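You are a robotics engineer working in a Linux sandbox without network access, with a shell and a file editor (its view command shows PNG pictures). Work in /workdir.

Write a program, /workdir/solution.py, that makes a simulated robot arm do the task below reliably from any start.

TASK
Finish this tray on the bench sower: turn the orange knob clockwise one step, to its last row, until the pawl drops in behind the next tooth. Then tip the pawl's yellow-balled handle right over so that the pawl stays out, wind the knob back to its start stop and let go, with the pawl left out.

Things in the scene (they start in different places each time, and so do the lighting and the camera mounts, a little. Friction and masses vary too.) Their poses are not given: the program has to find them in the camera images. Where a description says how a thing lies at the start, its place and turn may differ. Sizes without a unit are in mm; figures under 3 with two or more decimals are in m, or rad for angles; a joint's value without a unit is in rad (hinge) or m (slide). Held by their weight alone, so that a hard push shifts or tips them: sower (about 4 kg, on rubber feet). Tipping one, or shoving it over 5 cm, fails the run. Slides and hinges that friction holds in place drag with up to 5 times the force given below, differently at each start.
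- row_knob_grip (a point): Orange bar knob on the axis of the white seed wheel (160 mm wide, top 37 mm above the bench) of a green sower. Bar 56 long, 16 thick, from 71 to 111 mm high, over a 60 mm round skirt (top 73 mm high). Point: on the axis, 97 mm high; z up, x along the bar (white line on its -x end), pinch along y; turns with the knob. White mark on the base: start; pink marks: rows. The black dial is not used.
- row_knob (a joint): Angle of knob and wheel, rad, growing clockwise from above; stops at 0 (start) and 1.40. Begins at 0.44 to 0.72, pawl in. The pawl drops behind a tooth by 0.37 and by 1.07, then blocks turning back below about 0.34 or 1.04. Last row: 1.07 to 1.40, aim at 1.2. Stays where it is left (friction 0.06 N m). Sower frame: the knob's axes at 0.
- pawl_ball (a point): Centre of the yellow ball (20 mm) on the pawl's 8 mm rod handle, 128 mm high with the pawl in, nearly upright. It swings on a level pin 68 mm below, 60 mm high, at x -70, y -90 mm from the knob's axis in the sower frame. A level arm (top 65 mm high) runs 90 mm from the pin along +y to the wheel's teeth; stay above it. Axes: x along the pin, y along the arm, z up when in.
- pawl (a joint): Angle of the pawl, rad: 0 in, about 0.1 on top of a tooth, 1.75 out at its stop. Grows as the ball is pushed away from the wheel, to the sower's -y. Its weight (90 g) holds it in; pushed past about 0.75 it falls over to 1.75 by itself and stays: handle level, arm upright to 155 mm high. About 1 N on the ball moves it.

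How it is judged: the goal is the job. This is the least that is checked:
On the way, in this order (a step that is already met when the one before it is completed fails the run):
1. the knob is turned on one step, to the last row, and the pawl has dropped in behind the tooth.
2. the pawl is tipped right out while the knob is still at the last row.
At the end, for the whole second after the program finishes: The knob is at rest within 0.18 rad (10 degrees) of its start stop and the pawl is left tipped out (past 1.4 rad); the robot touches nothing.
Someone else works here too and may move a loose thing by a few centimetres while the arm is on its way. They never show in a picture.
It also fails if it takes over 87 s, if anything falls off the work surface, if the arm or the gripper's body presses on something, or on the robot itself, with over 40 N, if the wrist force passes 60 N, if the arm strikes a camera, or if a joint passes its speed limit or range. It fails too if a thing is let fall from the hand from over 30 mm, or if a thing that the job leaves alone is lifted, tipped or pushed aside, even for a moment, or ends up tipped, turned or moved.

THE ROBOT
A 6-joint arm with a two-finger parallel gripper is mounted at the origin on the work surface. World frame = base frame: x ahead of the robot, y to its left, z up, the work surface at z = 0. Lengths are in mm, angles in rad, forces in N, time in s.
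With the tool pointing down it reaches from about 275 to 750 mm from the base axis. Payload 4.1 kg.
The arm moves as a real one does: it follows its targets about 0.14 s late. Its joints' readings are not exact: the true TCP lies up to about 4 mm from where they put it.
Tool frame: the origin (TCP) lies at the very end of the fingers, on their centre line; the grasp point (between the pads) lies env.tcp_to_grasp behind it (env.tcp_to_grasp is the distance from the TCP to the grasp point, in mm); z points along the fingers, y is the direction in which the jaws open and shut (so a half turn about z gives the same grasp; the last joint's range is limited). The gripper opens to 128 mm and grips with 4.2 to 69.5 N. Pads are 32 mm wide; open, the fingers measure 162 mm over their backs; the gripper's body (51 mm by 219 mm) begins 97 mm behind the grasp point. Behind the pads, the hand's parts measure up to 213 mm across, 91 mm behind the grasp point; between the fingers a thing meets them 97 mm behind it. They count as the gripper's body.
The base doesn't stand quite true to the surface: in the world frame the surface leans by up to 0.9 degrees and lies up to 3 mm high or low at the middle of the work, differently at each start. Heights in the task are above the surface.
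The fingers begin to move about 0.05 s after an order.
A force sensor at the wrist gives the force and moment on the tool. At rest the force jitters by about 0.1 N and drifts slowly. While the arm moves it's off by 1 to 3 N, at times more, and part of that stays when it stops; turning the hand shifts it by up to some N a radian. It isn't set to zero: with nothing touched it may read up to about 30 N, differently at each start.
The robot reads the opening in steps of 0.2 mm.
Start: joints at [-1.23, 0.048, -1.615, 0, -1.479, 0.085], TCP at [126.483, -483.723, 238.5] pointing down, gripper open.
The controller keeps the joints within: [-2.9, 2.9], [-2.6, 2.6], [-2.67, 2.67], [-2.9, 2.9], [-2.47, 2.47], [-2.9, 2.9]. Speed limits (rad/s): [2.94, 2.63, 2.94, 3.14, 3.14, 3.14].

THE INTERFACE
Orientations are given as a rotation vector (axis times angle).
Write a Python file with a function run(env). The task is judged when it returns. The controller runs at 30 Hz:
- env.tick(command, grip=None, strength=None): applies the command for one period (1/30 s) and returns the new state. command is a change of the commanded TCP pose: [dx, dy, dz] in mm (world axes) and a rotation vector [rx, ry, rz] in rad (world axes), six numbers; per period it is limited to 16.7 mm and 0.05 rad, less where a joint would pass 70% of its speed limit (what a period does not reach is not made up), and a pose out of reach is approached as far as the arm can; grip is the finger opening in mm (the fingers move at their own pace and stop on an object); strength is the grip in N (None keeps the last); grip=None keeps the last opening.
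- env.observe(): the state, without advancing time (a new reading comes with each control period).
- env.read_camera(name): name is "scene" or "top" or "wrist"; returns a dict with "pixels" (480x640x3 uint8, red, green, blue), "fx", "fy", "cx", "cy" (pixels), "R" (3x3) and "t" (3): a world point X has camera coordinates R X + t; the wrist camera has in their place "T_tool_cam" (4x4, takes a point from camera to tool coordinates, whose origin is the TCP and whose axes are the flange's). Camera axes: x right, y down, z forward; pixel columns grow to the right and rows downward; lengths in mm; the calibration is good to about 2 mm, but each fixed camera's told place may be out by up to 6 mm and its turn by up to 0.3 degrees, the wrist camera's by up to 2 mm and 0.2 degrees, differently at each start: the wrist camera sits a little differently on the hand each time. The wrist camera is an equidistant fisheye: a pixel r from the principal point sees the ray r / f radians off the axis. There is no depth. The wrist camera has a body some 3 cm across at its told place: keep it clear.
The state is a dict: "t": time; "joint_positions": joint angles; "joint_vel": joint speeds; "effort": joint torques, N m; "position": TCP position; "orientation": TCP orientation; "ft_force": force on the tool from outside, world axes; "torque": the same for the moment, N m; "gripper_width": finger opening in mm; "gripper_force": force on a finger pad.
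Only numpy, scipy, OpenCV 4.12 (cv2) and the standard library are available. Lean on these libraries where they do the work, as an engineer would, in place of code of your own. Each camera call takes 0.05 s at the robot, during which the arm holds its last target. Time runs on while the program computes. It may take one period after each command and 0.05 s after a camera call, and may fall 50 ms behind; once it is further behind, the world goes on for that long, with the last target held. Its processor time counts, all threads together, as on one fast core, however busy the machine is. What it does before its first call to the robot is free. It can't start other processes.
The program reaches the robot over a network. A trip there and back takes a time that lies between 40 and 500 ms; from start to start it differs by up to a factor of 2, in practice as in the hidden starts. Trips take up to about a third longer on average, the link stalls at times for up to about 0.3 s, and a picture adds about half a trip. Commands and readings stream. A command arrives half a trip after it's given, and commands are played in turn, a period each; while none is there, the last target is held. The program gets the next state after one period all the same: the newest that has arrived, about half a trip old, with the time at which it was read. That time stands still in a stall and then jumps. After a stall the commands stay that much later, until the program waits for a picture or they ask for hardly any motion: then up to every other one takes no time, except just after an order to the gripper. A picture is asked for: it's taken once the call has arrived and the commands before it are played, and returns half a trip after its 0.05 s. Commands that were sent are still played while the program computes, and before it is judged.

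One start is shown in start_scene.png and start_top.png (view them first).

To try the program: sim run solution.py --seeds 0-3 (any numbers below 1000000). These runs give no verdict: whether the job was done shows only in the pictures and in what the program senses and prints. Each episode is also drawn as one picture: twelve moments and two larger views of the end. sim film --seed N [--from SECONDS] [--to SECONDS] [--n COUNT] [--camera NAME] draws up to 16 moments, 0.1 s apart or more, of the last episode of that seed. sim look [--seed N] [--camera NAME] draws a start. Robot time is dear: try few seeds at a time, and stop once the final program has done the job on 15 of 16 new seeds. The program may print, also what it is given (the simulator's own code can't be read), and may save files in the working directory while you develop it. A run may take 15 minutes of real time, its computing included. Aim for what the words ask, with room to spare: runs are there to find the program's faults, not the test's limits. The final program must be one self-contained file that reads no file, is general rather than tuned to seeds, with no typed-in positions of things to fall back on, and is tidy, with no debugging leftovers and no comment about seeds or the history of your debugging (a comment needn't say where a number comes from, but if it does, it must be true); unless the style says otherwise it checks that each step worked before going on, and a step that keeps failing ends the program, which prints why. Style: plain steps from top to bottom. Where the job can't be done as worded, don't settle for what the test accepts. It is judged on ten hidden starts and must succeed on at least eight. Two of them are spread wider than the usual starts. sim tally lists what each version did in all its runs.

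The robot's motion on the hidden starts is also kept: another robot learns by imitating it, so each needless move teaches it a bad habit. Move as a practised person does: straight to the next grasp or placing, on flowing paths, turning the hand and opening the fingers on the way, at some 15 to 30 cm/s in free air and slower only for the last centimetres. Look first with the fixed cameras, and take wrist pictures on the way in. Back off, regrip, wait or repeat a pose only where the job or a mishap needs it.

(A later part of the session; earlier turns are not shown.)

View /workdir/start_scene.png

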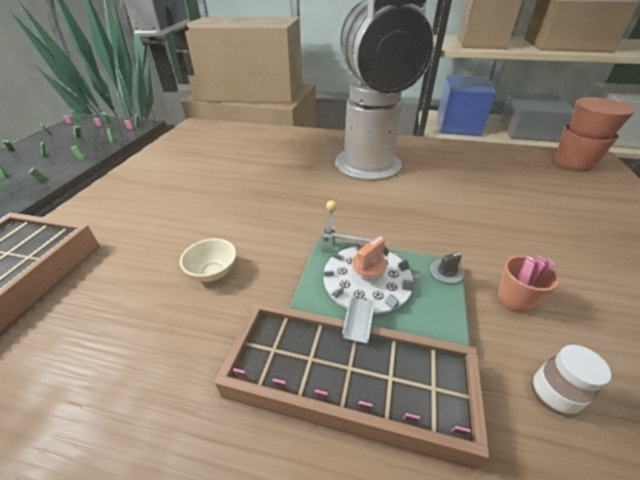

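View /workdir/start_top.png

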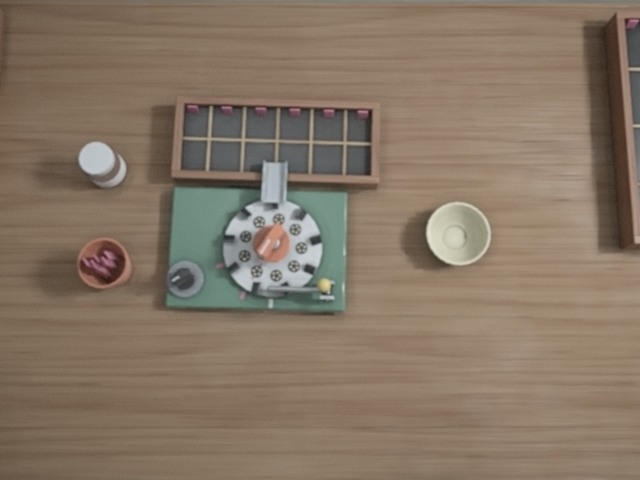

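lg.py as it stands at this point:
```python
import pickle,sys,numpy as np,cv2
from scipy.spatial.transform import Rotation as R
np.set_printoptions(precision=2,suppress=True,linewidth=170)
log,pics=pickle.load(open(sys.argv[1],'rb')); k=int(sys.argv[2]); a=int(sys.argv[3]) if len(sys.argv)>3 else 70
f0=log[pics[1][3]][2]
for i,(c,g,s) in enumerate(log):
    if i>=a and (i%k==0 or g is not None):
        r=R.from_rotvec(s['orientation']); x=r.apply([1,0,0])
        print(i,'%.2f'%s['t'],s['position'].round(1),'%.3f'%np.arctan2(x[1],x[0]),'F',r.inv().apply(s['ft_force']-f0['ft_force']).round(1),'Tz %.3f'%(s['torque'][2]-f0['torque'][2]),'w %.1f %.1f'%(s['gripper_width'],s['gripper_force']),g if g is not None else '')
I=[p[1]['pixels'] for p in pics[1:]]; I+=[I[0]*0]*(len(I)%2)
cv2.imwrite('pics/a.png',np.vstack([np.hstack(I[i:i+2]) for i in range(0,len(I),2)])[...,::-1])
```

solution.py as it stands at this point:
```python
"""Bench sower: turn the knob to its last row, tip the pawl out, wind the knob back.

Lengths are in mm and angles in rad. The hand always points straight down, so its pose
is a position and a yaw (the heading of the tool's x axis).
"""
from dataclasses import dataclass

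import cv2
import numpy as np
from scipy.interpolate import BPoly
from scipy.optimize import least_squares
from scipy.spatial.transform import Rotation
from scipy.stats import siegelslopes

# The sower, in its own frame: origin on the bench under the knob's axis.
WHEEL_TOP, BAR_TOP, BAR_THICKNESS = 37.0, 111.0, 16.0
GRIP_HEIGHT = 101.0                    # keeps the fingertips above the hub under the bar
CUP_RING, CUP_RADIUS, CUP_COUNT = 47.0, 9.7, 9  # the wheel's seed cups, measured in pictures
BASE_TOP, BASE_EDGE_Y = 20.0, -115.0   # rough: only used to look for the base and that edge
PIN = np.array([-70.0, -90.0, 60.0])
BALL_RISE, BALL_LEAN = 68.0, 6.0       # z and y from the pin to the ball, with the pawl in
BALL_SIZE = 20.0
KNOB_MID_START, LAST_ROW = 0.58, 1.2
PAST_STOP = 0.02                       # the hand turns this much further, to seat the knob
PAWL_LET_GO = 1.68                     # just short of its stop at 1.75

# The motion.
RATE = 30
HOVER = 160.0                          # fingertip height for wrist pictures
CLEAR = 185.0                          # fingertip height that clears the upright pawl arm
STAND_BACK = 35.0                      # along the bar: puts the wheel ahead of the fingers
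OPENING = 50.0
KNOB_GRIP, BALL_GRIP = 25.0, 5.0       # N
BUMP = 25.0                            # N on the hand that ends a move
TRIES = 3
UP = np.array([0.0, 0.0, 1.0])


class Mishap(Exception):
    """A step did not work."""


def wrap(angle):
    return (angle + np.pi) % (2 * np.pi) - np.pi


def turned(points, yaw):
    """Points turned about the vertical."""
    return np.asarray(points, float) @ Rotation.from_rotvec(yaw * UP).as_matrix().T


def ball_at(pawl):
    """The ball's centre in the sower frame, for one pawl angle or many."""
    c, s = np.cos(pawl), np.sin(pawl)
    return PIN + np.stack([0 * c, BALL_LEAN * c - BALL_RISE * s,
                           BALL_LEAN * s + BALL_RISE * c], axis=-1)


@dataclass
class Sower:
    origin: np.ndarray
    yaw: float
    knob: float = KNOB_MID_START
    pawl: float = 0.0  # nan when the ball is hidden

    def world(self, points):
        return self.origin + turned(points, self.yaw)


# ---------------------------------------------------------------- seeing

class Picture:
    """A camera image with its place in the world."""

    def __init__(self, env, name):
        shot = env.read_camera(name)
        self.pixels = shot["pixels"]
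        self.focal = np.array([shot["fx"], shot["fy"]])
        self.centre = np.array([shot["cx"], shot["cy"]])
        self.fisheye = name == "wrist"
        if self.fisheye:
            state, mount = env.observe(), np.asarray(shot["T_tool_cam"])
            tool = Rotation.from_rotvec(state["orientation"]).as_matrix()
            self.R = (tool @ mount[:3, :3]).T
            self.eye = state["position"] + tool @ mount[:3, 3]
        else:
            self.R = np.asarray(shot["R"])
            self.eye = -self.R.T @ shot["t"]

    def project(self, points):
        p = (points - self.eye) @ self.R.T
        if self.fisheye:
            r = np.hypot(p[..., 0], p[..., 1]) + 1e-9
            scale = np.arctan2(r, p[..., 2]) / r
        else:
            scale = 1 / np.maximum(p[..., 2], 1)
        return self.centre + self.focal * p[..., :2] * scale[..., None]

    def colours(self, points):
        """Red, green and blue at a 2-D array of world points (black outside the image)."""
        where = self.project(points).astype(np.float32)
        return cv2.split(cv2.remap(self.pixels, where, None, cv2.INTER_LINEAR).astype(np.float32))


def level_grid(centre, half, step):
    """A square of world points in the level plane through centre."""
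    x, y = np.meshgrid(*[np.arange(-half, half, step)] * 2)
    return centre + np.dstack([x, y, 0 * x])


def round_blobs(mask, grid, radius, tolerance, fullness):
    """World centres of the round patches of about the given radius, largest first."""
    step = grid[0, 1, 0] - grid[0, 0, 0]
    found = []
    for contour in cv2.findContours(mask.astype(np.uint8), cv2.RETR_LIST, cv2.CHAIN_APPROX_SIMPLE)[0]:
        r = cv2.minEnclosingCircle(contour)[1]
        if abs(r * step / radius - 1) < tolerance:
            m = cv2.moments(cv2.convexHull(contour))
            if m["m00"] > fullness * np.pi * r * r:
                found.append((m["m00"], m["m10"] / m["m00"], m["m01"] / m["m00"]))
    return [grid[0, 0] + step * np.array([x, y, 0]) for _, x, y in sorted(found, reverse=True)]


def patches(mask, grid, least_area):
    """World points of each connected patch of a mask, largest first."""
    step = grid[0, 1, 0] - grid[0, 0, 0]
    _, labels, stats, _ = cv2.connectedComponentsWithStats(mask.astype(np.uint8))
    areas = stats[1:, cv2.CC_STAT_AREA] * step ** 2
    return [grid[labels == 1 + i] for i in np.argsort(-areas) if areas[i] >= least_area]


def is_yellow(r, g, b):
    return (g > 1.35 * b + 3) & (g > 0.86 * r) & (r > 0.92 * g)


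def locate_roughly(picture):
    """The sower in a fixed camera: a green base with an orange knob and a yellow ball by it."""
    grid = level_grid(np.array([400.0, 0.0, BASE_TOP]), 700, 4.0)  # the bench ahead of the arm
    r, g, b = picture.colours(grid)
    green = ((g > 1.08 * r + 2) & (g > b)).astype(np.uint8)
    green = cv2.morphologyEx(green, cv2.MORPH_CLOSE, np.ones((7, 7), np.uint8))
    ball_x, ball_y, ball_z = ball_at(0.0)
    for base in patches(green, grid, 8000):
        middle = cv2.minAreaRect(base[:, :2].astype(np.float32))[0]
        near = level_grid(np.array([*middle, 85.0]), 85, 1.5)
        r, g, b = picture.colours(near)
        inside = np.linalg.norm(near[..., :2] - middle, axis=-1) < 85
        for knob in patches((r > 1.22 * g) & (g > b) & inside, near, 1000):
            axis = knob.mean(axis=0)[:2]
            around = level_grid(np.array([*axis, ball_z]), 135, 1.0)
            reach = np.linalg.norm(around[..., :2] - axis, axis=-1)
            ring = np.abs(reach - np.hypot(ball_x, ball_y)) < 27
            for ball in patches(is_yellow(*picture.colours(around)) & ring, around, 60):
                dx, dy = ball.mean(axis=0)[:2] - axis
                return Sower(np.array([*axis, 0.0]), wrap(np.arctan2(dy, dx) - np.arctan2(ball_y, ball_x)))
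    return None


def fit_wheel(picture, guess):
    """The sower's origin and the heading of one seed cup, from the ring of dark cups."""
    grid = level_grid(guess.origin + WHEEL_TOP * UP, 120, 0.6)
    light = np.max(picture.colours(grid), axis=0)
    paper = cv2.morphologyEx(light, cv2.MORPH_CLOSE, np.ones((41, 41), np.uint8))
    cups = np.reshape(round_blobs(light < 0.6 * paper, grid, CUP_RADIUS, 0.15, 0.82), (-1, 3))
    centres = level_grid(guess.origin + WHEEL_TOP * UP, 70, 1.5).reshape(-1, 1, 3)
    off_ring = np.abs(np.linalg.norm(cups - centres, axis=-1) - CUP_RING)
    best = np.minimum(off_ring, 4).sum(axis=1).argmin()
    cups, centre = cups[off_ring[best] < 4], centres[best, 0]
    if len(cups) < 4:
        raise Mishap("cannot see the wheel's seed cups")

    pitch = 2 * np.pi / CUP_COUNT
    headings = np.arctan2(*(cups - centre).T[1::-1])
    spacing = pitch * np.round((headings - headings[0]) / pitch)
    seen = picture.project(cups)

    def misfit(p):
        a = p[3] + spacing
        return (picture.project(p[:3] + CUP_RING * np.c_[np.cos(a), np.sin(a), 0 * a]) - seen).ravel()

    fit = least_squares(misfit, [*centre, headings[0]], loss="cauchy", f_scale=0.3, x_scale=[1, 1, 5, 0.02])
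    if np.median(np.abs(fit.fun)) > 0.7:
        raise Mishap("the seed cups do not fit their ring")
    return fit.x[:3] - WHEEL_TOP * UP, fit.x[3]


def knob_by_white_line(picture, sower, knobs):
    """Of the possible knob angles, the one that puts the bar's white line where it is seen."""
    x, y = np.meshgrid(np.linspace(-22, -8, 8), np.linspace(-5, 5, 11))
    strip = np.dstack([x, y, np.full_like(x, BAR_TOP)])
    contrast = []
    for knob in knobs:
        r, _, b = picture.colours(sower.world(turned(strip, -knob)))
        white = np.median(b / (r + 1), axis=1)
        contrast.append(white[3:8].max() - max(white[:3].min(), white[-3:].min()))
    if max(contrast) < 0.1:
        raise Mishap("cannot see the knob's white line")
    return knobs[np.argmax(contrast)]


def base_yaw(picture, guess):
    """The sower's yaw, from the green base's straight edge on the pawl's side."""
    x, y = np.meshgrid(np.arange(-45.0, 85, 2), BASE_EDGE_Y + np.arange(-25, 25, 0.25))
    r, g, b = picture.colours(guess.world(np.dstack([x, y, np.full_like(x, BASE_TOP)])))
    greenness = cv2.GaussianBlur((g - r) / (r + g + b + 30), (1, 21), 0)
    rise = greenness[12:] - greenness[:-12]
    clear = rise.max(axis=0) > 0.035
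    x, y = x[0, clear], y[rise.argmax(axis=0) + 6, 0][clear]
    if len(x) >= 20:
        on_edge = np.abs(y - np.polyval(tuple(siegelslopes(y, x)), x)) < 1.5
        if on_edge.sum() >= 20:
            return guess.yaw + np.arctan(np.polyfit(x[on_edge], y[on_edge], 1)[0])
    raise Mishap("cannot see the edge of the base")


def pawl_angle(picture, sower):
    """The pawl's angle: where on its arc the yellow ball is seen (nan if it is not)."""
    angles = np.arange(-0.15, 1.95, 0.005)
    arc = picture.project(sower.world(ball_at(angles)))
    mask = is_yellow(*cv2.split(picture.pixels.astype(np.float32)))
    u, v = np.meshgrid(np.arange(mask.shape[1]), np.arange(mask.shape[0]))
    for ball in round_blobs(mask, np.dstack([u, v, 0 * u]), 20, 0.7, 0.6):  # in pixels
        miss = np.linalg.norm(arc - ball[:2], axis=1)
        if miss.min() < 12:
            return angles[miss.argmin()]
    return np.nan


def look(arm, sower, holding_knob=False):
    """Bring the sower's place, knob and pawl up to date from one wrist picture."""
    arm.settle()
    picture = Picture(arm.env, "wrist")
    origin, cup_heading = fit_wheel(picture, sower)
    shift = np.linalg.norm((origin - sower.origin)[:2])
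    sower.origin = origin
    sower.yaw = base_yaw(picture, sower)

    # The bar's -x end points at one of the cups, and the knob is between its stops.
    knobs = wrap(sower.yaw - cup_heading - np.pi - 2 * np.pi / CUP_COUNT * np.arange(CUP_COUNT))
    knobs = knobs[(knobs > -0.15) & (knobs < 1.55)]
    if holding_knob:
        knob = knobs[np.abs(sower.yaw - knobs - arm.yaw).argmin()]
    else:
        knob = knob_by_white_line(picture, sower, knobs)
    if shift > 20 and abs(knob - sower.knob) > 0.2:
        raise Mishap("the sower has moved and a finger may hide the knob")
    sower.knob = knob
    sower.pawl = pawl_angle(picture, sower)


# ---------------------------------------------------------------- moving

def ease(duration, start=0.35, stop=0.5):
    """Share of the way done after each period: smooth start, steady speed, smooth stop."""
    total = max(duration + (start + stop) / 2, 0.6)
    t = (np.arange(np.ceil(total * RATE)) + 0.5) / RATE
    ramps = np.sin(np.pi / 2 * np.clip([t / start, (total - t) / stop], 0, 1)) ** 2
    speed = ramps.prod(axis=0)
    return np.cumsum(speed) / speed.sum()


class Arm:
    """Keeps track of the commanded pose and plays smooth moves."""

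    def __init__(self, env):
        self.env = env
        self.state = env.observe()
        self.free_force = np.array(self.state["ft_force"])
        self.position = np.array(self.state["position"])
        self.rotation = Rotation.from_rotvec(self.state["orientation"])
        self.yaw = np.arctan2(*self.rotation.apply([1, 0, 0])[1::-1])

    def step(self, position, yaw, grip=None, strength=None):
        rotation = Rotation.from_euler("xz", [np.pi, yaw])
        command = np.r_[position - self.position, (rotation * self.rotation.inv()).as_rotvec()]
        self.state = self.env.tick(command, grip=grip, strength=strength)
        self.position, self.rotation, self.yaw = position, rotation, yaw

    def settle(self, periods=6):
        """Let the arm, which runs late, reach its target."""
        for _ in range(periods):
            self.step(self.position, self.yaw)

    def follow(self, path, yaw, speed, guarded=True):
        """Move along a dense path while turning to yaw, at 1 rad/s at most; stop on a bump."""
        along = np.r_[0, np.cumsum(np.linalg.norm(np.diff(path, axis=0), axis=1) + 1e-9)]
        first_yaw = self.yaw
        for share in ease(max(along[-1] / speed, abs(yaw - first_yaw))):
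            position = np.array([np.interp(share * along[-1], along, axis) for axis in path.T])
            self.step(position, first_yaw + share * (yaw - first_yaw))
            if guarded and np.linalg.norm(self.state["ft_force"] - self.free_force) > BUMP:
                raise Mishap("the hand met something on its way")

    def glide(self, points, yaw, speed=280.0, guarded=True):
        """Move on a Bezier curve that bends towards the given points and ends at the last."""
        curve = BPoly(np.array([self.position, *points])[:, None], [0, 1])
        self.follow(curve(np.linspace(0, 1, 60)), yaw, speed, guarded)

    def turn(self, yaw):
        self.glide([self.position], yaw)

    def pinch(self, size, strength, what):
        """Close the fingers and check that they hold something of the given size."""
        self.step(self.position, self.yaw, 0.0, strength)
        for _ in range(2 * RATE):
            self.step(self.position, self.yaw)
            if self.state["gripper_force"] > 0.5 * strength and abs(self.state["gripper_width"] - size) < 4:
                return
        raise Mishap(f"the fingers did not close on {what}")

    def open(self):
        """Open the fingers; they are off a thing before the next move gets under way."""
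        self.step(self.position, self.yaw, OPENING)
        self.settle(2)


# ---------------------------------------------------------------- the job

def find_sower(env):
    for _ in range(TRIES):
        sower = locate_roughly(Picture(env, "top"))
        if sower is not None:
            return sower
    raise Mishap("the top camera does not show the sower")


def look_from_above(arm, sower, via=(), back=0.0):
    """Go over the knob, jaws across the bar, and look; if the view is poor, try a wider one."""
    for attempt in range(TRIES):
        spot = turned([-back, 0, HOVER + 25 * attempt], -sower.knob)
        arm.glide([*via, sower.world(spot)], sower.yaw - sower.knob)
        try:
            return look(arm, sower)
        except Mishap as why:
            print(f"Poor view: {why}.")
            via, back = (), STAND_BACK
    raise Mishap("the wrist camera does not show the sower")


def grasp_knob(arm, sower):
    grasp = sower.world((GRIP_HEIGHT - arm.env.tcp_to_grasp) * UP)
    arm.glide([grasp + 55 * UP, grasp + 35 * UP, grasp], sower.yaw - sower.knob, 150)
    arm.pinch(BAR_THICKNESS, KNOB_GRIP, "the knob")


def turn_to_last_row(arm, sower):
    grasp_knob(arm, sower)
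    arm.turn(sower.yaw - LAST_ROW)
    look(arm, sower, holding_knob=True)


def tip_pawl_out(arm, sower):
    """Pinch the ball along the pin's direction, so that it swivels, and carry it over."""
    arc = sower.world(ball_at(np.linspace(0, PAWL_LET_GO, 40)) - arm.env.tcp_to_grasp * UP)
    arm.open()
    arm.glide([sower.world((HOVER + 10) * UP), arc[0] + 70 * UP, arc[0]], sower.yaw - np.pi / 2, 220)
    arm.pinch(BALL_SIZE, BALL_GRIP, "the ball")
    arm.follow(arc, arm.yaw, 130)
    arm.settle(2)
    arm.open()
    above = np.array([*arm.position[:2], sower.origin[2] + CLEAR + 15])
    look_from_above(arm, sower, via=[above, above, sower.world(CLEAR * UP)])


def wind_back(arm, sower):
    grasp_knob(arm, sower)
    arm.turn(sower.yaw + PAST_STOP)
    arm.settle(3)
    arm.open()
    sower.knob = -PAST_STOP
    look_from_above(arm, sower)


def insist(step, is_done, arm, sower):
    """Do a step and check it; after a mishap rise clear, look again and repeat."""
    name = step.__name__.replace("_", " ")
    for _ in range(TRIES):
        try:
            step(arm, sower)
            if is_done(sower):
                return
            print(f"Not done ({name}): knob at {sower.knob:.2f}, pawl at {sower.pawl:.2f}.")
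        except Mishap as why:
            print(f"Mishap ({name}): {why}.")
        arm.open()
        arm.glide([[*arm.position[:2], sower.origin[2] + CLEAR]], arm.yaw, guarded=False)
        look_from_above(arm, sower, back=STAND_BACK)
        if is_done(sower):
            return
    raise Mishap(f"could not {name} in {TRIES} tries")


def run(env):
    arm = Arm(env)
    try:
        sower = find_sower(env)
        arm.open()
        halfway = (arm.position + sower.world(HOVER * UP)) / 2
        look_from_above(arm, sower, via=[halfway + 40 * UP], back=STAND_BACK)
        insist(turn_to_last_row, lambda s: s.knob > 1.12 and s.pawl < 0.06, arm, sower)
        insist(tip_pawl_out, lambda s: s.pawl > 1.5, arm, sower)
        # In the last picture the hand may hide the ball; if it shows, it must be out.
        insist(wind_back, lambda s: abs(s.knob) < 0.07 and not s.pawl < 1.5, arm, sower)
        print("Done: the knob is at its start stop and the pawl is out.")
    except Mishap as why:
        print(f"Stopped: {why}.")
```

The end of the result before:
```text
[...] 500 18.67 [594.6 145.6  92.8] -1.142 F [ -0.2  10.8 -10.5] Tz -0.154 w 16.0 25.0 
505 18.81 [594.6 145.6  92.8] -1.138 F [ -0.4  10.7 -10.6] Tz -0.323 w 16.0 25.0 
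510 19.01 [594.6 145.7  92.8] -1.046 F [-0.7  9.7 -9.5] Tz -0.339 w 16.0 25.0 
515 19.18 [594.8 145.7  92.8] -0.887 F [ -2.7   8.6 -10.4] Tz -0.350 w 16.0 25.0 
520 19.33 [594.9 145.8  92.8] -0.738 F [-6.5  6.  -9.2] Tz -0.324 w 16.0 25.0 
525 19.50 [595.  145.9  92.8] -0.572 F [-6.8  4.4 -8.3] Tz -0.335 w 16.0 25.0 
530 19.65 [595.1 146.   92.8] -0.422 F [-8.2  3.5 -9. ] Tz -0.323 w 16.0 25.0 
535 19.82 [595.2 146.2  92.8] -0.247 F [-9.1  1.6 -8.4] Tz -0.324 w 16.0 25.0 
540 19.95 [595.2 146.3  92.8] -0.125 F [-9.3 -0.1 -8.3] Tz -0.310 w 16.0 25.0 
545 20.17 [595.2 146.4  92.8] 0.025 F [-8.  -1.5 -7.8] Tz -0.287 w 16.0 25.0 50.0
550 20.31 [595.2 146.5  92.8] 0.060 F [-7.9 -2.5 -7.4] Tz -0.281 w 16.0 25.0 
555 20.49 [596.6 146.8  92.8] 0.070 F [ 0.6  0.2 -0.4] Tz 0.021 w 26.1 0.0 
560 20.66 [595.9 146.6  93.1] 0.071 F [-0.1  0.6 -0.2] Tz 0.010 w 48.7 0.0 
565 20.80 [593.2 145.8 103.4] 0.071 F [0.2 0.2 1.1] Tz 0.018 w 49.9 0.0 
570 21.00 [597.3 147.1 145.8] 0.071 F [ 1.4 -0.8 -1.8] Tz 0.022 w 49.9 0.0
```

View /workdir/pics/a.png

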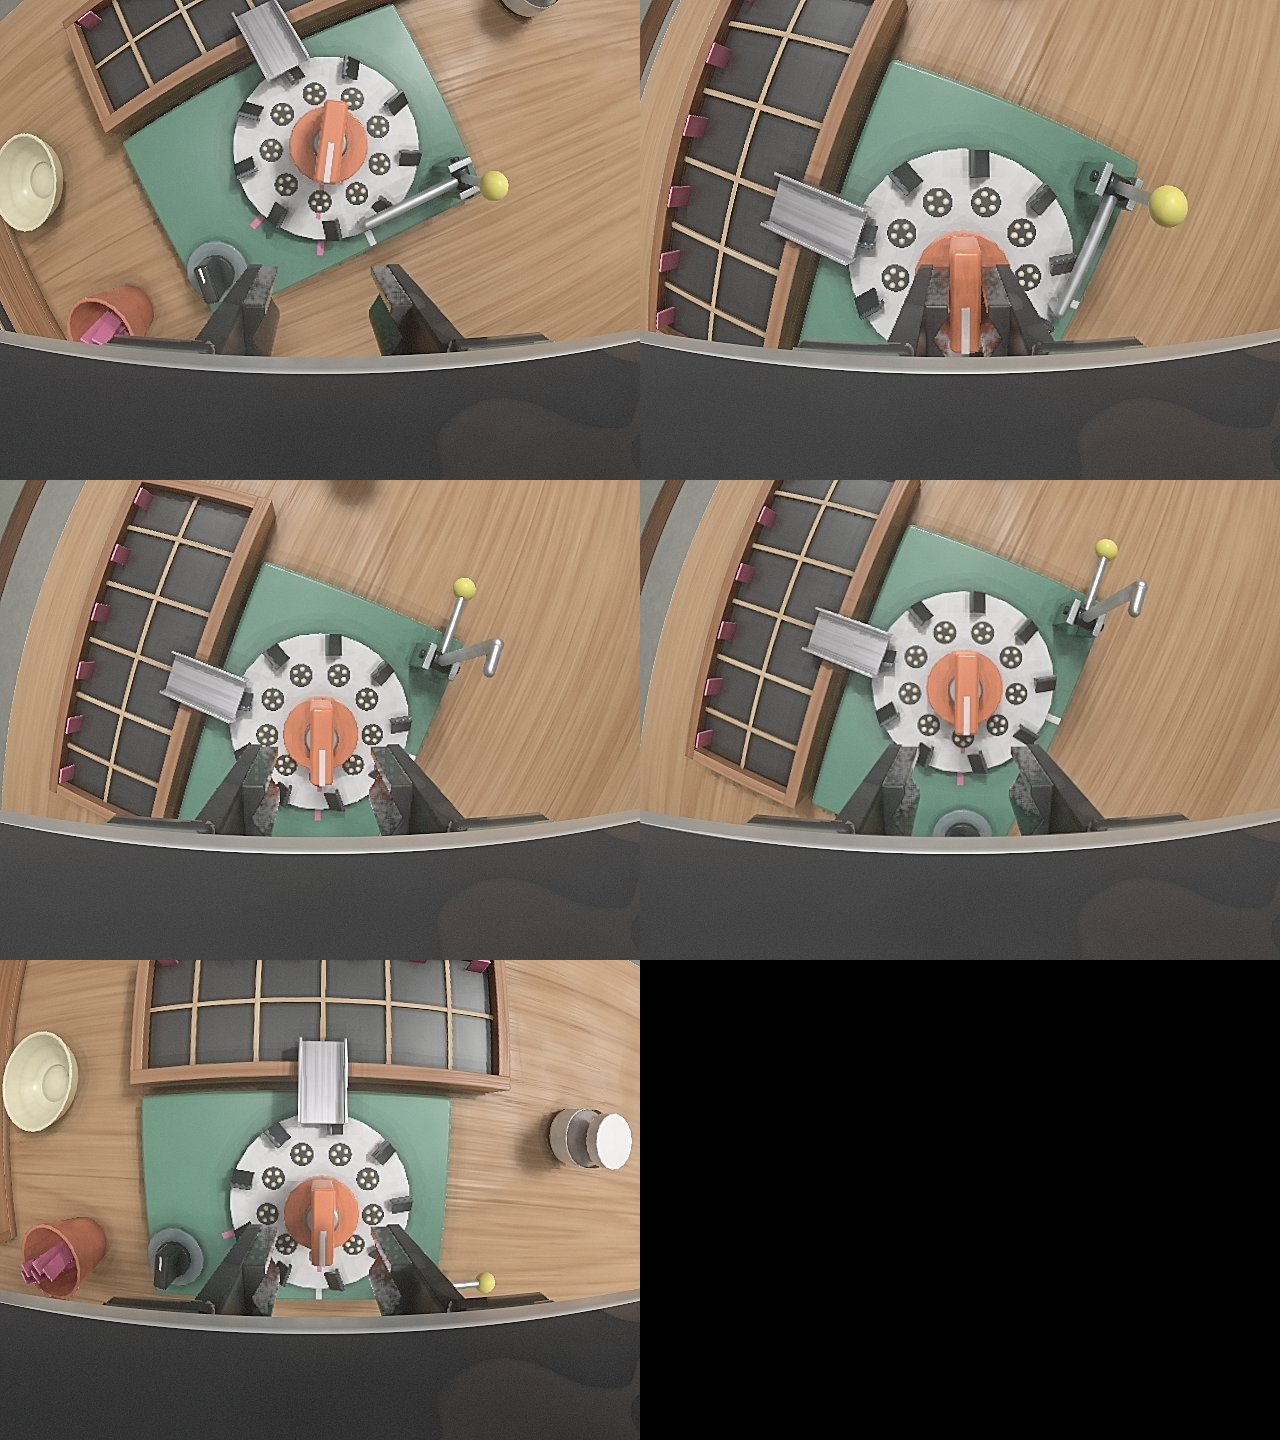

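```bash
cd /workdir; python3 - <<'E'
s=open('solution.py').read()
def sub(a,b):
    global s
    assert s.count(a)==1,a; s=s.replace(a,b)
sub("KNOB_GRIP, BALL_GRIP = 25.0, 5.0       # N\nBUMP = 25.0  ","BALL_GRIP, SOFT_GRIP, FIRM_GRIP = 5.0, 10.0, 25.0  # N\nBUMP = 30.0  ")
sub('''    def turn(self, yaw):
        self.glide([self.position], yaw)
''','''    def turn(self, yaw):
        """Firm the grip and turn, giving way to where the held knob has drawn the hand."""
        self.step(self.position, self.yaw, 0.0, FIRM_GRIP)
        self.glide([[*self.state["position"][:2], self.position[2]]], yaw)
''')
sub("KNOB_GRIP, \"the knob\"","SOFT_GRIP, \"the knob\"")
sub("- size) < 4:","- size) < 5:")
sub("    look(arm, sower, holding_knob=True)\n","    look(arm, sower, holding_knob=True)\n    sower.origin[:2] = arm.state[\"position\"][:2]  # the held knob has centred the hand on its axis\n")
sub('''    look_from_above(arm, sower, via=[above, above, sower.world(CLEAR * UP)])
''','''    felt = sower.origin
    look_from_above(arm, sower, via=[above, above, sower.world(CLEAR * UP)])
    if np.linalg.norm((sower.origin - felt)[:2]) < 5:  # not moved: touch is truer than sight
        sower.origin = felt
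''')
sub("    if len(cups) < 4:","    as_expected = np.linalg.norm((centre - guess.origin)[:2]) < 6\n    if len(cups) < (3 if as_expected else 4):")
open('solution.py','w').write(s)
E
cat solution.py tail.py > dev.py; sim run dev.py --seeds 14-15
```

```text
seed 14: ran (17.35 s)
  peaks (forces smoothed over 0.04 s; joint_speed as a share of its limit): {'wrist_N': 17.53, 'joint_speed': 0.32}
  printed:
       t=3.6 [624.5, -44.7, 3.2] moved [5.2, -9.9, 3.2] yaw 0.354 (-0.018) knob 0.701 pawl 0.015
       t=6.4 [622.7, -44.5, 2.4] moved [-1.8, 0.1, -0.8] yaw 0.356 (+0.003) knob 1.200 pawl 0.005
       t=11.6 [622.9, -44.9, 2.5] moved [-2.0, -0.3, 0.2] yaw 0.359 (+0.003) knob 1.201 pawl 1.730
       t=16.0 [623.8, -44.9, 1.9] moved [-1.2, -0.2, -0.5] yaw 0.356 (-0.004) knob -0.009 pawl 1.725
    Done: the knob is at its start stop and the pawl is out.
    data/r14396286.pkl
seed 15: ran (18.99 s)
  peaks (forces smoothed over 0.04 s; joint_speed as a share of its limit): {'wrist_N': 13.26, 'joint_speed': 0.32}
  printed:
       t=4.2 [594.5, 146.8, 1.1] moved [4.2, -1.6, 1.1] yaw 0.054 (-0.003) knob 0.580 pawl 0.025
       t=7.6 [595.2, 146.2, 2.6] moved [0.7, -0.6, 1.5] yaw 0.051 (-0.003) knob 1.189 pawl 0.025
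       t=13.0 [596.0, 146.4, 4.1] moved [1.8, 0.7, 1.5] yaw 0.055 (+0.004) knob 1.193 pawl 1.790
       t=17.5 [594.2, 147.1, 1.9] moved [0.0, 1.5, -0.7] yaw 0.053 (-0.002) knob -0.011 pawl 1.760
    Done: the knob is at its start stop and the pawl is out.
    data/r14399634.pkl
seed 14 drawn, picture: /workdir/pics/film_28_14.png
seed 15 drawn, picture: /workdir/pics/film_28_15.png
2 run
```

```bash
cd /workdir; sed -i 's/s.pawl < 0.06/s.pawl < 0.07/' solution.py; python3 lg.py data/r14396286.pkl 5 100 | awk -F'[][]' '{split($4,a," "); if (a[1]^2+a[2]^2+a[3]^2>60) print}'; cat solution.py
```

```text
140 5.20 [625.5 -43.9  94.2] -0.348 F [-3.6 -7.3 -3.3] Tz -0.084 w 15.9 25.0 
145 5.37 [625.5 -43.9  94.2] -0.350 F [-3.2 -7.1 -3.2] Tz 0.125 w 15.9 25.0 
160 5.86 [625.2 -44.4  94.1] -0.680 F [-6.   1.7 -4.7] Tz 0.167 w 15.9 25.0 
165 6.03 [625.  -44.6  94.1] -0.798 F [-5.4  4.6 -6.3] Tz 0.169 w 15.9 25.0 
170 6.47 [624.9 -44.7  94.1] -0.847 F [-5.6  5.1 -6.1] Tz 0.185 w 15.9 25.0 50.0
175 6.63 [624.9 -44.7  94.1] -0.847 F [-5.7  5.  -6.1] Tz 0.190 w 15.9 25.0 
225 8.30 [ 587.9 -148.3  119.5] -1.213 F [3.2 7.1 1.9] Tz 0.136 w 19.5 5.0 
230 8.47 [ 587.9 -148.3  119.5] -1.213 F [3.  7.2 2. ] Tz 0.129 w 19.5 5.0 
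235 8.63 [ 588.8 -150.9  119.9] -1.212 F [-0.5  6.1  7.5] Tz 0.120 w 19.3 5.0 
240 8.80 [ 594.2 -164.9  119.3] -1.212 F [-0.5  8.8  1. ] Tz 0.119 w 19.5 5.0 
245 8.97 [ 601.5 -184.3  112.2] -1.214 F [ 1.2  9.4 -1.6] Tz 0.123 w 19.5 5.0 
250 9.13 [ 607.5 -200.6   98.5] -1.215 F [ 1.3  8.6 -0.5] Tz 0.112 w 19.5 5.0 
255 9.28 [ 611.4 -210.9   82.4] -1.215 F [ 1.   8.4 -1. ] Tz 0.112 w 19.5 5.0 
355 12.92 [625.4 -45.2  92.9] -0.841 F [-0.5  9.3 -1.7] Tz -0.012 w 16.0 9.2 
385 13.92 [626.2 -44.2  92.8] -0.361 F [ 1.4 -8.5 -5.8] Tz -0.156 w 15.9 25.0 
390 14.09 [626.3 -43.7  92.8] -0.186 F [  2.8 -11.2  -4.2] Tz -0.193 w 15.9 25.1 
395 14.26 [626.4 -43.2  92.8] -0.019 F [  4.7 -13.2  -3.7] Tz -0.197 w 16.0 25.1 
400 14.43 [626.4 -42.8  92.8] 0.144 F [  4.6 -14.4  -3.9] Tz -0.201 w 16.0 25.1 
405 14.58 [626.4 -42.4  92.8] 0.276 F [  4.6 -14.9  -3. ] Tz -0.189 w 16.0 25.1 
410 14.75 [626.3 -42.1  92.8] 0.357 F [  6.5 -15.3  -4.1] Tz -0.186 w 16.0 25.1 50.0
415 14.93 [626.3 -42.1  92.8] 0.376 F [  6.5 -14.5  -4.2] Tz -0.827 w 16.0 25.3 
"""Bench sower: turn the knob to its last row, tip the pawl out, wind the knob back.

Lengths are in mm and angles in rad. The hand always points straight down, so its pose
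is a position and a yaw (the heading of the tool's x axis).
"""
from dataclasses import dataclass

import cv2
import numpy as np
from scipy.interpolate import BPoly
from scipy.optimize import least_squares
from scipy.spatial.transform import Rotation
from scipy.stats import siegelslopes

# The sower, in its own frame: origin on the bench under the knob's axis.
WHEEL_TOP, BAR_TOP, BAR_THICKNESS = 37.0, 111.0, 16.0
GRIP_HEIGHT = 101.0                    # keeps the fingertips above the hub under the bar
CUP_RING, CUP_RADIUS, CUP_COUNT = 47.0, 9.7, 9  # the wheel's seed cups, measured in pictures
BASE_TOP, BASE_EDGE_Y = 20.0, -115.0   # rough: only used to look for the base and that edge
PIN = np.array([-70.0, -90.0, 60.0])
BALL_RISE, BALL_LEAN = 68.0, 6.0       # z and y from the pin to the ball, with the pawl in
BALL_SIZE = 20.0
KNOB_MID_START, LAST_ROW = 0.58, 1.2
PAST_STOP = 0.02                       # the hand turns this much further, to seat the knob
PAWL_LET_GO = 1.68                     # just short of its stop at 1.75

# The motion.
RATE = 30
HOVER = 160.0                          # fingertip height for wrist pictures
CLEAR = 185.0                          # fingertip height that clears the upright pawl arm
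STAND_BACK = 35.0                      # along the bar: puts the wheel ahead of the fingers
OPENING = 50.0
BALL_GRIP, SOFT_GRIP, FIRM_GRIP = 5.0, 10.0, 25.0  # N
BUMP = 30.0                            # N on the hand that ends a move
TRIES = 3
UP = np.array([0.0, 0.0, 1.0])


class Mishap(Exception):
    """A step did not work."""


def wrap(angle):
    return (angle + np.pi) % (2 * np.pi) - np.pi


def turned(points, yaw):
    """Points turned about the vertical."""
    return np.asarray(points, float) @ Rotation.from_rotvec(yaw * UP).as_matrix().T


def ball_at(pawl):
    """The ball's centre in the sower frame, for one pawl angle or many."""
    c, s = np.cos(pawl), np.sin(pawl)
    return PIN + np.stack([0 * c, BALL_LEAN * c - BALL_RISE * s,
                           BALL_LEAN * s + BALL_RISE * c], axis=-1)


@dataclass
class Sower:
    origin: np.ndarray
    yaw: float
    knob: float = KNOB_MID_START
    pawl: float = 0.0  # nan when the ball is hidden

    def world(self, points):
        return self.origin + turned(points, self.yaw)


# ---------------------------------------------------------------- seeing

class Picture:
    """A camera image with its place in the world."""

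    def __init__(self, env, name):
        shot = env.read_camera(name)
        self.pixels = shot["pixels"]
        self.focal = np.array([shot["fx"], shot["fy"]])
        self.centre = np.array([shot["cx"], shot["cy"]])
        self.fisheye = name == "wrist"
        if self.fisheye:
            state, mount = env.observe(), np.asarray(shot["T_tool_cam"])
            tool = Rotation.from_rotvec(state["orientation"]).as_matrix()
            self.R = (tool @ mount[:3, :3]).T
            self.eye = state["position"] + tool @ mount[:3, 3]
        else:
            self.R = np.asarray(shot["R"])
            self.eye = -self.R.T @ shot["t"]

    def project(self, points):
        p = (points - self.eye) @ self.R.T
        if self.fisheye:
            r = np.hypot(p[..., 0], p[..., 1]) + 1e-9
            scale = np.arctan2(r, p[..., 2]) / r
        else:
            scale = 1 / np.maximum(p[..., 2], 1)
        return self.centre + self.focal * p[..., :2] * scale[..., None]

    def colours(self, points):
        """Red, green and blue at a 2-D array of world points (black outside the image)."""
        where = self.project(points).astype(np.float32)
        return cv2.split(cv2.remap(self.pixels, where, None, cv2.INTER_LINEAR).astype(np.float32))


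def level_grid(centre, half, step):
    """A square of world points in the level plane through centre."""
    x, y = np.meshgrid(*[np.arange(-half, half, step)] * 2)
    return centre + np.dstack([x, y, 0 * x])


def round_blobs(mask, grid, radius, tolerance, fullness):
    """World centres of the round patches of about the given radius, largest first."""
    step = grid[0, 1, 0] - grid[0, 0, 0]
    found = []
    for contour in cv2.findContours(mask.astype(np.uint8), cv2.RETR_LIST, cv2.CHAIN_APPROX_SIMPLE)[0]:
        r = cv2.minEnclosingCircle(contour)[1]
        if abs(r * step / radius - 1) < tolerance:
            m = cv2.moments(cv2.convexHull(contour))
            if m["m00"] > fullness * np.pi * r * r:
                found.append((m["m00"], m["m10"] / m["m00"], m["m01"] / m["m00"]))
    return [grid[0, 0] + step * np.array([x, y, 0]) for _, x, y in sorted(found, reverse=True)]


def patches(mask, grid, least_area):
    """World points of each connected patch of a mask, largest first."""
    step = grid[0, 1, 0] - grid[0, 0, 0]
    _, labels, stats, _ = cv2.connectedComponentsWithStats(mask.astype(np.uint8))
    areas = stats[1:, cv2.CC_STAT_AREA] * step ** 2
    return [grid[labels == 1 + i] for i in np.argsort(-areas) if areas[i] >= least_area]


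def is_yellow(r, g, b):
    return (g > 1.35 * b + 3) & (g > 0.86 * r) & (r > 0.92 * g)


def locate_roughly(picture):
    """The sower in a fixed camera: a green base with an orange knob and a yellow ball by it."""
    grid = level_grid(np.array([400.0, 0.0, BASE_TOP]), 700, 4.0)  # the bench ahead of the arm
    r, g, b = picture.colours(grid)
    green = ((g > 1.08 * r + 2) & (g > b)).astype(np.uint8)
    green = cv2.morphologyEx(green, cv2.MORPH_CLOSE, np.ones((7, 7), np.uint8))
    ball_x, ball_y, ball_z = ball_at(0.0)
    for base in patches(green, grid, 8000):
        middle = cv2.minAreaRect(base[:, :2].astype(np.float32))[0]
        near = level_grid(np.array([*middle, 85.0]), 85, 1.5)
        r, g, b = picture.colours(near)
        inside = np.linalg.norm(near[..., :2] - middle, axis=-1) < 85
        for knob in patches((r > 1.22 * g) & (g > b) & inside, near, 1000):
            axis = knob.mean(axis=0)[:2]
            around = level_grid(np.array([*axis, ball_z]), 135, 1.0)
            reach = np.linalg.norm(around[..., :2] - axis, axis=-1)
            ring = np.abs(reach - np.hypot(ball_x, ball_y)) < 27
            for ball in patches(is_yellow(*picture.colours(around)) & ring, around, 60):
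                dx, dy = ball.mean(axis=0)[:2] - axis
                return Sower(np.array([*axis, 0.0]), wrap(np.arctan2(dy, dx) - np.arctan2(ball_y, ball_x)))
    return None


def fit_wheel(picture, guess):
    """The sower's origin and the heading of one seed cup, from the ring of dark cups."""
    grid = level_grid(guess.origin + WHEEL_TOP * UP, 120, 0.6)
    light = np.max(picture.colours(grid), axis=0)
    paper = cv2.morphologyEx(light, cv2.MORPH_CLOSE, np.ones((41, 41), np.uint8))
    cups = np.reshape(round_blobs(light < 0.6 * paper, grid, CUP_RADIUS, 0.15, 0.82), (-1, 3))
    centres = level_grid(guess.origin + WHEEL_TOP * UP, 70, 1.5).reshape(-1, 1, 3)
    off_ring = np.abs(np.linalg.norm(cups - centres, axis=-1) - CUP_RING)
    best = np.minimum(off_ring, 4).sum(axis=1).argmin()
    cups, centre = cups[off_ring[best] < 4], centres[best, 0]
    as_expected = np.linalg.norm((centre - guess.origin)[:2]) < 6
    if len(cups) < (3 if as_expected else 4):
        raise Mishap("cannot see the wheel's seed cups")

    pitch = 2 * np.pi / CUP_COUNT
    headings = np.arctan2(*(cups - centre).T[1::-1])
    spacing = pitch * np.round((headings - headings[0]) / pitch)
    seen = picture.project(cups)

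    def misfit(p):
        a = p[3] + spacing
        return (picture.project(p[:3] + CUP_RING * np.c_[np.cos(a), np.sin(a), 0 * a]) - seen).ravel()

    fit = least_squares(misfit, [*centre, headings[0]], loss="cauchy", f_scale=0.3, x_scale=[1, 1, 5, 0.02])
    if np.median(np.abs(fit.fun)) > 0.7:
        raise Mishap("the seed cups do not fit their ring")
    return fit.x[:3] - WHEEL_TOP * UP, fit.x[3]


def knob_by_white_line(picture, sower, knobs):
    """Of the possible knob angles, the one that puts the bar's white line where it is seen."""
    x, y = np.meshgrid(np.linspace(-22, -8, 8), np.linspace(-5, 5, 11))
    strip = np.dstack([x, y, np.full_like(x, BAR_TOP)])
    contrast = []
    for knob in knobs:
        r, _, b = picture.colours(sower.world(turned(strip, -knob)))
        white = np.median(b / (r + 1), axis=1)
        contrast.append(white[3:8].max() - max(white[:3].min(), white[-3:].min()))
    if max(contrast) < 0.1:
        raise Mishap("cannot see the knob's white line")
    return knobs[np.argmax(contrast)]


def base_yaw(picture, guess):
    """The sower's yaw, from the green base's straight edge on the pawl's side."""
    x, y = np.meshgrid(np.arange(-45.0, 85, 2), BASE_EDGE_Y + np.arange(-25, 25, 0.25))
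    r, g, b = picture.colours(guess.world(np.dstack([x, y, np.full_like(x, BASE_TOP)])))
    greenness = cv2.GaussianBlur((g - r) / (r + g + b + 30), (1, 21), 0)
    rise = greenness[12:] - greenness[:-12]
    clear = rise.max(axis=0) > 0.035
    x, y = x[0, clear], y[rise.argmax(axis=0) + 6, 0][clear]
    if len(x) >= 20:
        on_edge = np.abs(y - np.polyval(tuple(siegelslopes(y, x)), x)) < 1.5
        if on_edge.sum() >= 20:
            return guess.yaw + np.arctan(np.polyfit(x[on_edge], y[on_edge], 1)[0])
    raise Mishap("cannot see the edge of the base")


def pawl_angle(picture, sower):
    """The pawl's angle: where on its arc the yellow ball is seen (nan if it is not)."""
    angles = np.arange(-0.15, 1.95, 0.005)
    arc = picture.project(sower.world(ball_at(angles)))
    mask = is_yellow(*cv2.split(picture.pixels.astype(np.float32)))
    u, v = np.meshgrid(np.arange(mask.shape[1]), np.arange(mask.shape[0]))
    for ball in round_blobs(mask, np.dstack([u, v, 0 * u]), 20, 0.7, 0.6):  # in pixels
        miss = np.linalg.norm(arc - ball[:2], axis=1)
        if miss.min() < 12:
            return angles[miss.argmin()]
    return np.nan


def look(arm, sower, holding_knob=False):
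    """Bring the sower's place, knob and pawl up to date from one wrist picture."""
    arm.settle()
    picture = Picture(arm.env, "wrist")
    origin, cup_heading = fit_wheel(picture, sower)
    shift = np.linalg.norm((origin - sower.origin)[:2])
    sower.origin = origin
    sower.yaw = base_yaw(picture, sower)

    # The bar's -x end points at one of the cups, and the knob is between its stops.
    knobs = wrap(sower.yaw - cup_heading - np.pi - 2 * np.pi / CUP_COUNT * np.arange(CUP_COUNT))
    knobs = knobs[(knobs > -0.15) & (knobs < 1.55)]
    if holding_knob:
        knob = knobs[np.abs(sower.yaw - knobs - arm.yaw).argmin()]
    else:
        knob = knob_by_white_line(picture, sower, knobs)
    if shift > 20 and abs(knob - sower.knob) > 0.2:
        raise Mishap("the sower has moved and a finger may hide the knob")
    sower.knob = knob
    sower.pawl = pawl_angle(picture, sower)


# ---------------------------------------------------------------- moving

def ease(duration, start=0.35, stop=0.5):
    """Share of the way done after each period: smooth start, steady speed, smooth stop."""
    total = max(duration + (start + stop) / 2, 0.6)
    t = (np.arange(np.ceil(total * RATE)) + 0.5) / RATE
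    ramps = np.sin(np.pi / 2 * np.clip([t / start, (total - t) / stop], 0, 1)) ** 2
    speed = ramps.prod(axis=0)
    return np.cumsum(speed) / speed.sum()


class Arm:
    """Keeps track of the commanded pose and plays smooth moves."""

    def __init__(self, env):
        self.env = env
        self.state = env.observe()
        self.free_force = np.array(self.state["ft_force"])
        self.position = np.array(self.state["position"])
        self.rotation = Rotation.from_rotvec(self.state["orientation"])
        self.yaw = np.arctan2(*self.rotation.apply([1, 0, 0])[1::-1])

    def step(self, position, yaw, grip=None, strength=None):
        rotation = Rotation.from_euler("xz", [np.pi, yaw])
        command = np.r_[position - self.position, (rotation * self.rotation.inv()).as_rotvec()]
        self.state = self.env.tick(command, grip=grip, strength=strength)
        self.position, self.rotation, self.yaw = position, rotation, yaw

    def settle(self, periods=6):
        """Let the arm, which runs late, reach its target."""
        for _ in range(periods):
            self.step(self.position, self.yaw)

    def follow(self, path, yaw, speed, guarded=True):
        """Move along a dense path while turning to yaw, at 1 rad/s at most; stop on a bump."""
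        along = np.r_[0, np.cumsum(np.linalg.norm(np.diff(path, axis=0), axis=1) + 1e-9)]
        first_yaw = self.yaw
        for share in ease(max(along[-1] / speed, abs(yaw - first_yaw))):
            position = np.array([np.interp(share * along[-1], along, axis) for axis in path.T])
            self.step(position, first_yaw + share * (yaw - first_yaw))
            if guarded and np.linalg.norm(self.state["ft_force"] - self.free_force) > BUMP:
                raise Mishap("the hand met something on its way")

    def glide(self, points, yaw, speed=280.0, guarded=True):
        """Move on a Bezier curve that bends towards the given points and ends at the last."""
        curve = BPoly(np.array([self.position, *points])[:, None], [0, 1])
        self.follow(curve(np.linspace(0, 1, 60)), yaw, speed, guarded)

    def turn(self, yaw):
        """Firm the grip and turn, giving way to where the held knob has drawn the hand."""
        self.step(self.position, self.yaw, 0.0, FIRM_GRIP)
        self.glide([[*self.state["position"][:2], self.position[2]]], yaw)

    def pinch(self, size, strength, what):
        """Close the fingers and check that they hold something of the given size."""
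        self.step(self.position, self.yaw, 0.0, strength)
        for _ in range(2 * RATE):
            self.step(self.position, self.yaw)
            if self.state["gripper_force"] > 0.5 * strength and abs(self.state["gripper_width"] - size) < 5:
                return
        raise Mishap(f"the fingers did not close on {what}")

    def open(self):
        """Open the fingers; they are off a thing before the next move gets under way."""
        self.step(self.position, self.yaw, OPENING)
        self.settle(2)


# ---------------------------------------------------------------- the job

def find_sower(env):
    for _ in range(TRIES):
        sower = locate_roughly(Picture(env, "top"))
        if sower is not None:
            return sower
    raise Mishap("the top camera does not show the sower")


def look_from_above(arm, sower, via=(), back=0.0):
    """Go over the knob, jaws across the bar, and look; if the view is poor, try a wider one."""
    for attempt in range(TRIES):
        spot = turned([-back, 0, HOVER + 25 * attempt], -sower.knob)
        arm.glide([*via, sower.world(spot)], sower.yaw - sower.knob)
        try:
            return look(arm, sower)
        except Mishap as why:
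            print(f"Poor view: {why}.")
            via, back = (), STAND_BACK
    raise Mishap("the wrist camera does not show the sower")


def grasp_knob(arm, sower):
    grasp = sower.world((GRIP_HEIGHT - arm.env.tcp_to_grasp) * UP)
    arm.glide([grasp + 55 * UP, grasp + 35 * UP, grasp], sower.yaw - sower.knob, 150)
    arm.pinch(BAR_THICKNESS, SOFT_GRIP, "the knob")


def turn_to_last_row(arm, sower):
    grasp_knob(arm, sower)
    arm.turn(sower.yaw - LAST_ROW)
    look(arm, sower, holding_knob=True)
    sower.origin[:2] = arm.state["position"][:2]  # the held knob has centred the hand on its axis


def tip_pawl_out(arm, sower):
    """Pinch the ball along the pin's direction, so that it swivels, and carry it over."""
    arc = sower.world(ball_at(np.linspace(0, PAWL_LET_GO, 40)) - arm.env.tcp_to_grasp * UP)
    arm.open()
    arm.glide([sower.world((HOVER + 10) * UP), arc[0] + 70 * UP, arc[0]], sower.yaw - np.pi / 2, 220)
    arm.pinch(BALL_SIZE, BALL_GRIP, "the ball")
    arm.follow(arc, arm.yaw, 130)
    arm.settle(2)
    arm.open()
    above = np.array([*arm.position[:2], sower.origin[2] + CLEAR + 15])
    felt = sower.origin
    look_from_above(arm, sower, via=[above, above, sower.world(CLEAR * UP)])
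    if np.linalg.norm((sower.origin - felt)[:2]) < 5:  # not moved: touch is truer than sight
        sower.origin = felt


def wind_back(arm, sower):
    grasp_knob(arm, sower)
    arm.turn(sower.yaw + PAST_STOP)
    arm.settle(3)
    arm.open()
    sower.knob = -PAST_STOP
    look_from_above(arm, sower)


def insist(step, is_done, arm, sower):
    """Do a step and check it; after a mishap rise clear, look again and repeat."""
    name = step.__name__.replace("_", " ")
    for _ in range(TRIES):
        try:
            step(arm, sower)
            if is_done(sower):
                return
            print(f"Not done ({name}): knob at {sower.knob:.2f}, pawl at {sower.pawl:.2f}.")
        except Mishap as why:
            print(f"Mishap ({name}): {why}.")
        arm.open()
        arm.glide([[*arm.position[:2], sower.origin[2] + CLEAR]], arm.yaw, guarded=False)
        look_from_above(arm, sower, back=STAND_BACK)
        if is_done(sower):
            return
    raise Mishap(f"could not {name} in {TRIES} tries")


def run(env):
    arm = Arm(env)
    try:
        sower = find_sower(env)
        arm.open()
        halfway = (arm.position + sower.world(HOVER * UP)) / 2
        look_from_above(arm, sower, via=[halfway + 40 * UP], back=STAND_BACK)
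        insist(turn_to_last_row, lambda s: s.knob > 1.12 and s.pawl < 0.07, arm, sower)
        insist(tip_pawl_out, lambda s: s.pawl > 1.5, arm, sower)
        # In the last picture the hand may hide the ball; if it shows, it must be out.
        insist(wind_back, lambda s: abs(s.knob) < 0.07 and not s.pawl < 1.5, arm, sower)
        print("Done: the knob is at its start stop and the pawl is out.")
    except Mishap as why:
        print(f"Stopped: {why}.")
```

```bash
cd /workdir; python3 - <<'E'
s=open('solution.py').read()
s=s.replace("# the held knob has centred the hand on its axis","# the held bar has centred the hand")
s=s.replace('print("Done: the knob is at its start stop and the pawl is out.")','print(f"Done: the knob is back at {sower.knob:.2f} rad and the pawl is out.")')
s=s.replace("paper = ","background = ").replace("0.6 * paper","0.6 * background")
open('solution.py','w').write(s)
E
sim run solution.py --seeds 2000-2007
```

```text
seed 2000: ran (18.2 s, 0.06 s of it while the program computed)
  peaks (forces smoothed over 0.04 s; joint_speed as a share of its limit): {'wrist_N': 17.04, 'joint_speed': 0.32}
  printed:
    Done: the knob is back at -0.00 rad and the pawl is out.
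seed 2001: ran (18.14 s)
  peaks (forces smoothed over 0.04 s; joint_speed as a share of its limit): {'wrist_N': 11.53, 'joint_speed': 0.32}
  printed:
    Done: the knob is back at -0.00 rad and the pawl is out.
seed 2002: ran (18.65 s)
  peaks (forces smoothed over 0.04 s; joint_speed as a share of its limit): {'wrist_N': 11.16, 'joint_speed': 0.32}
  printed:
    Done: the knob is back at -0.00 rad and the pawl is out.
seed 2003: ran (18.24 s)
  peaks (forces smoothed over 0.04 s; joint_speed as a share of its limit): {'wrist_N': 24.87, 'joint_speed': 0.32}
  printed:
    Done: the knob is back at -0.01 rad and the pawl is out.
seed 2004: ran (18.16 s)
  peaks (forces smoothed over 0.04 s; joint_speed as a share of its limit): {'wrist_N': 19.01, 'joint_speed': 0.32}
  printed:
    Done: the knob is back at -0.01 rad and the pawl is out.
seed 2005: ran (18.79 s)
  peaks (forces smoothed over 0.04 s; joint_speed as a share of its limit): {'wrist_N': 23.39, 'joint_speed': 0.32}
  printed:
    Done: the knob is back at -0.01 rad and the pawl is out.
seed 2006: ran (18.79 s)
  peaks (forces smoothed over 0.04 s; joint_speed as a share of its limit): {'wrist_N': 15.89, 'joint_speed': 0.32}
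  printed:
    Done: the knob is back at -0.01 rad and the pawl is out.
seed 2007: ran (17.52 s, 0.05 s of it while the program computed)
  peaks (forces smoothed over 0.04 s; joint_speed as a share of its limit): {'wrist_N': 18.59, 'joint_speed': 0.32}
  printed:
    Done: the knob is back at -0.00 rad and the pawl is out.
seed 2000 drawn, picture: /workdir/pics/film_36_2000.png
seed 2001 drawn, picture: /workdir/pics/film_36_2001.png
seed 2002 drawn, picture: /workdir/pics/film_36_2002.png
seed 2003 drawn, picture: /workdir/pics/film_36_2003.png
seed 2004 drawn, picture: /workdir/pics/film_36_2004.png
seed 2005 drawn, picture: /workdir/pics/film_36_2005.png
seed 2006 drawn, picture: /workdir/pics/film_36_2006.png
seed 2007 drawn, picture: /workdir/pics/film_36_2007.png
8 run
```

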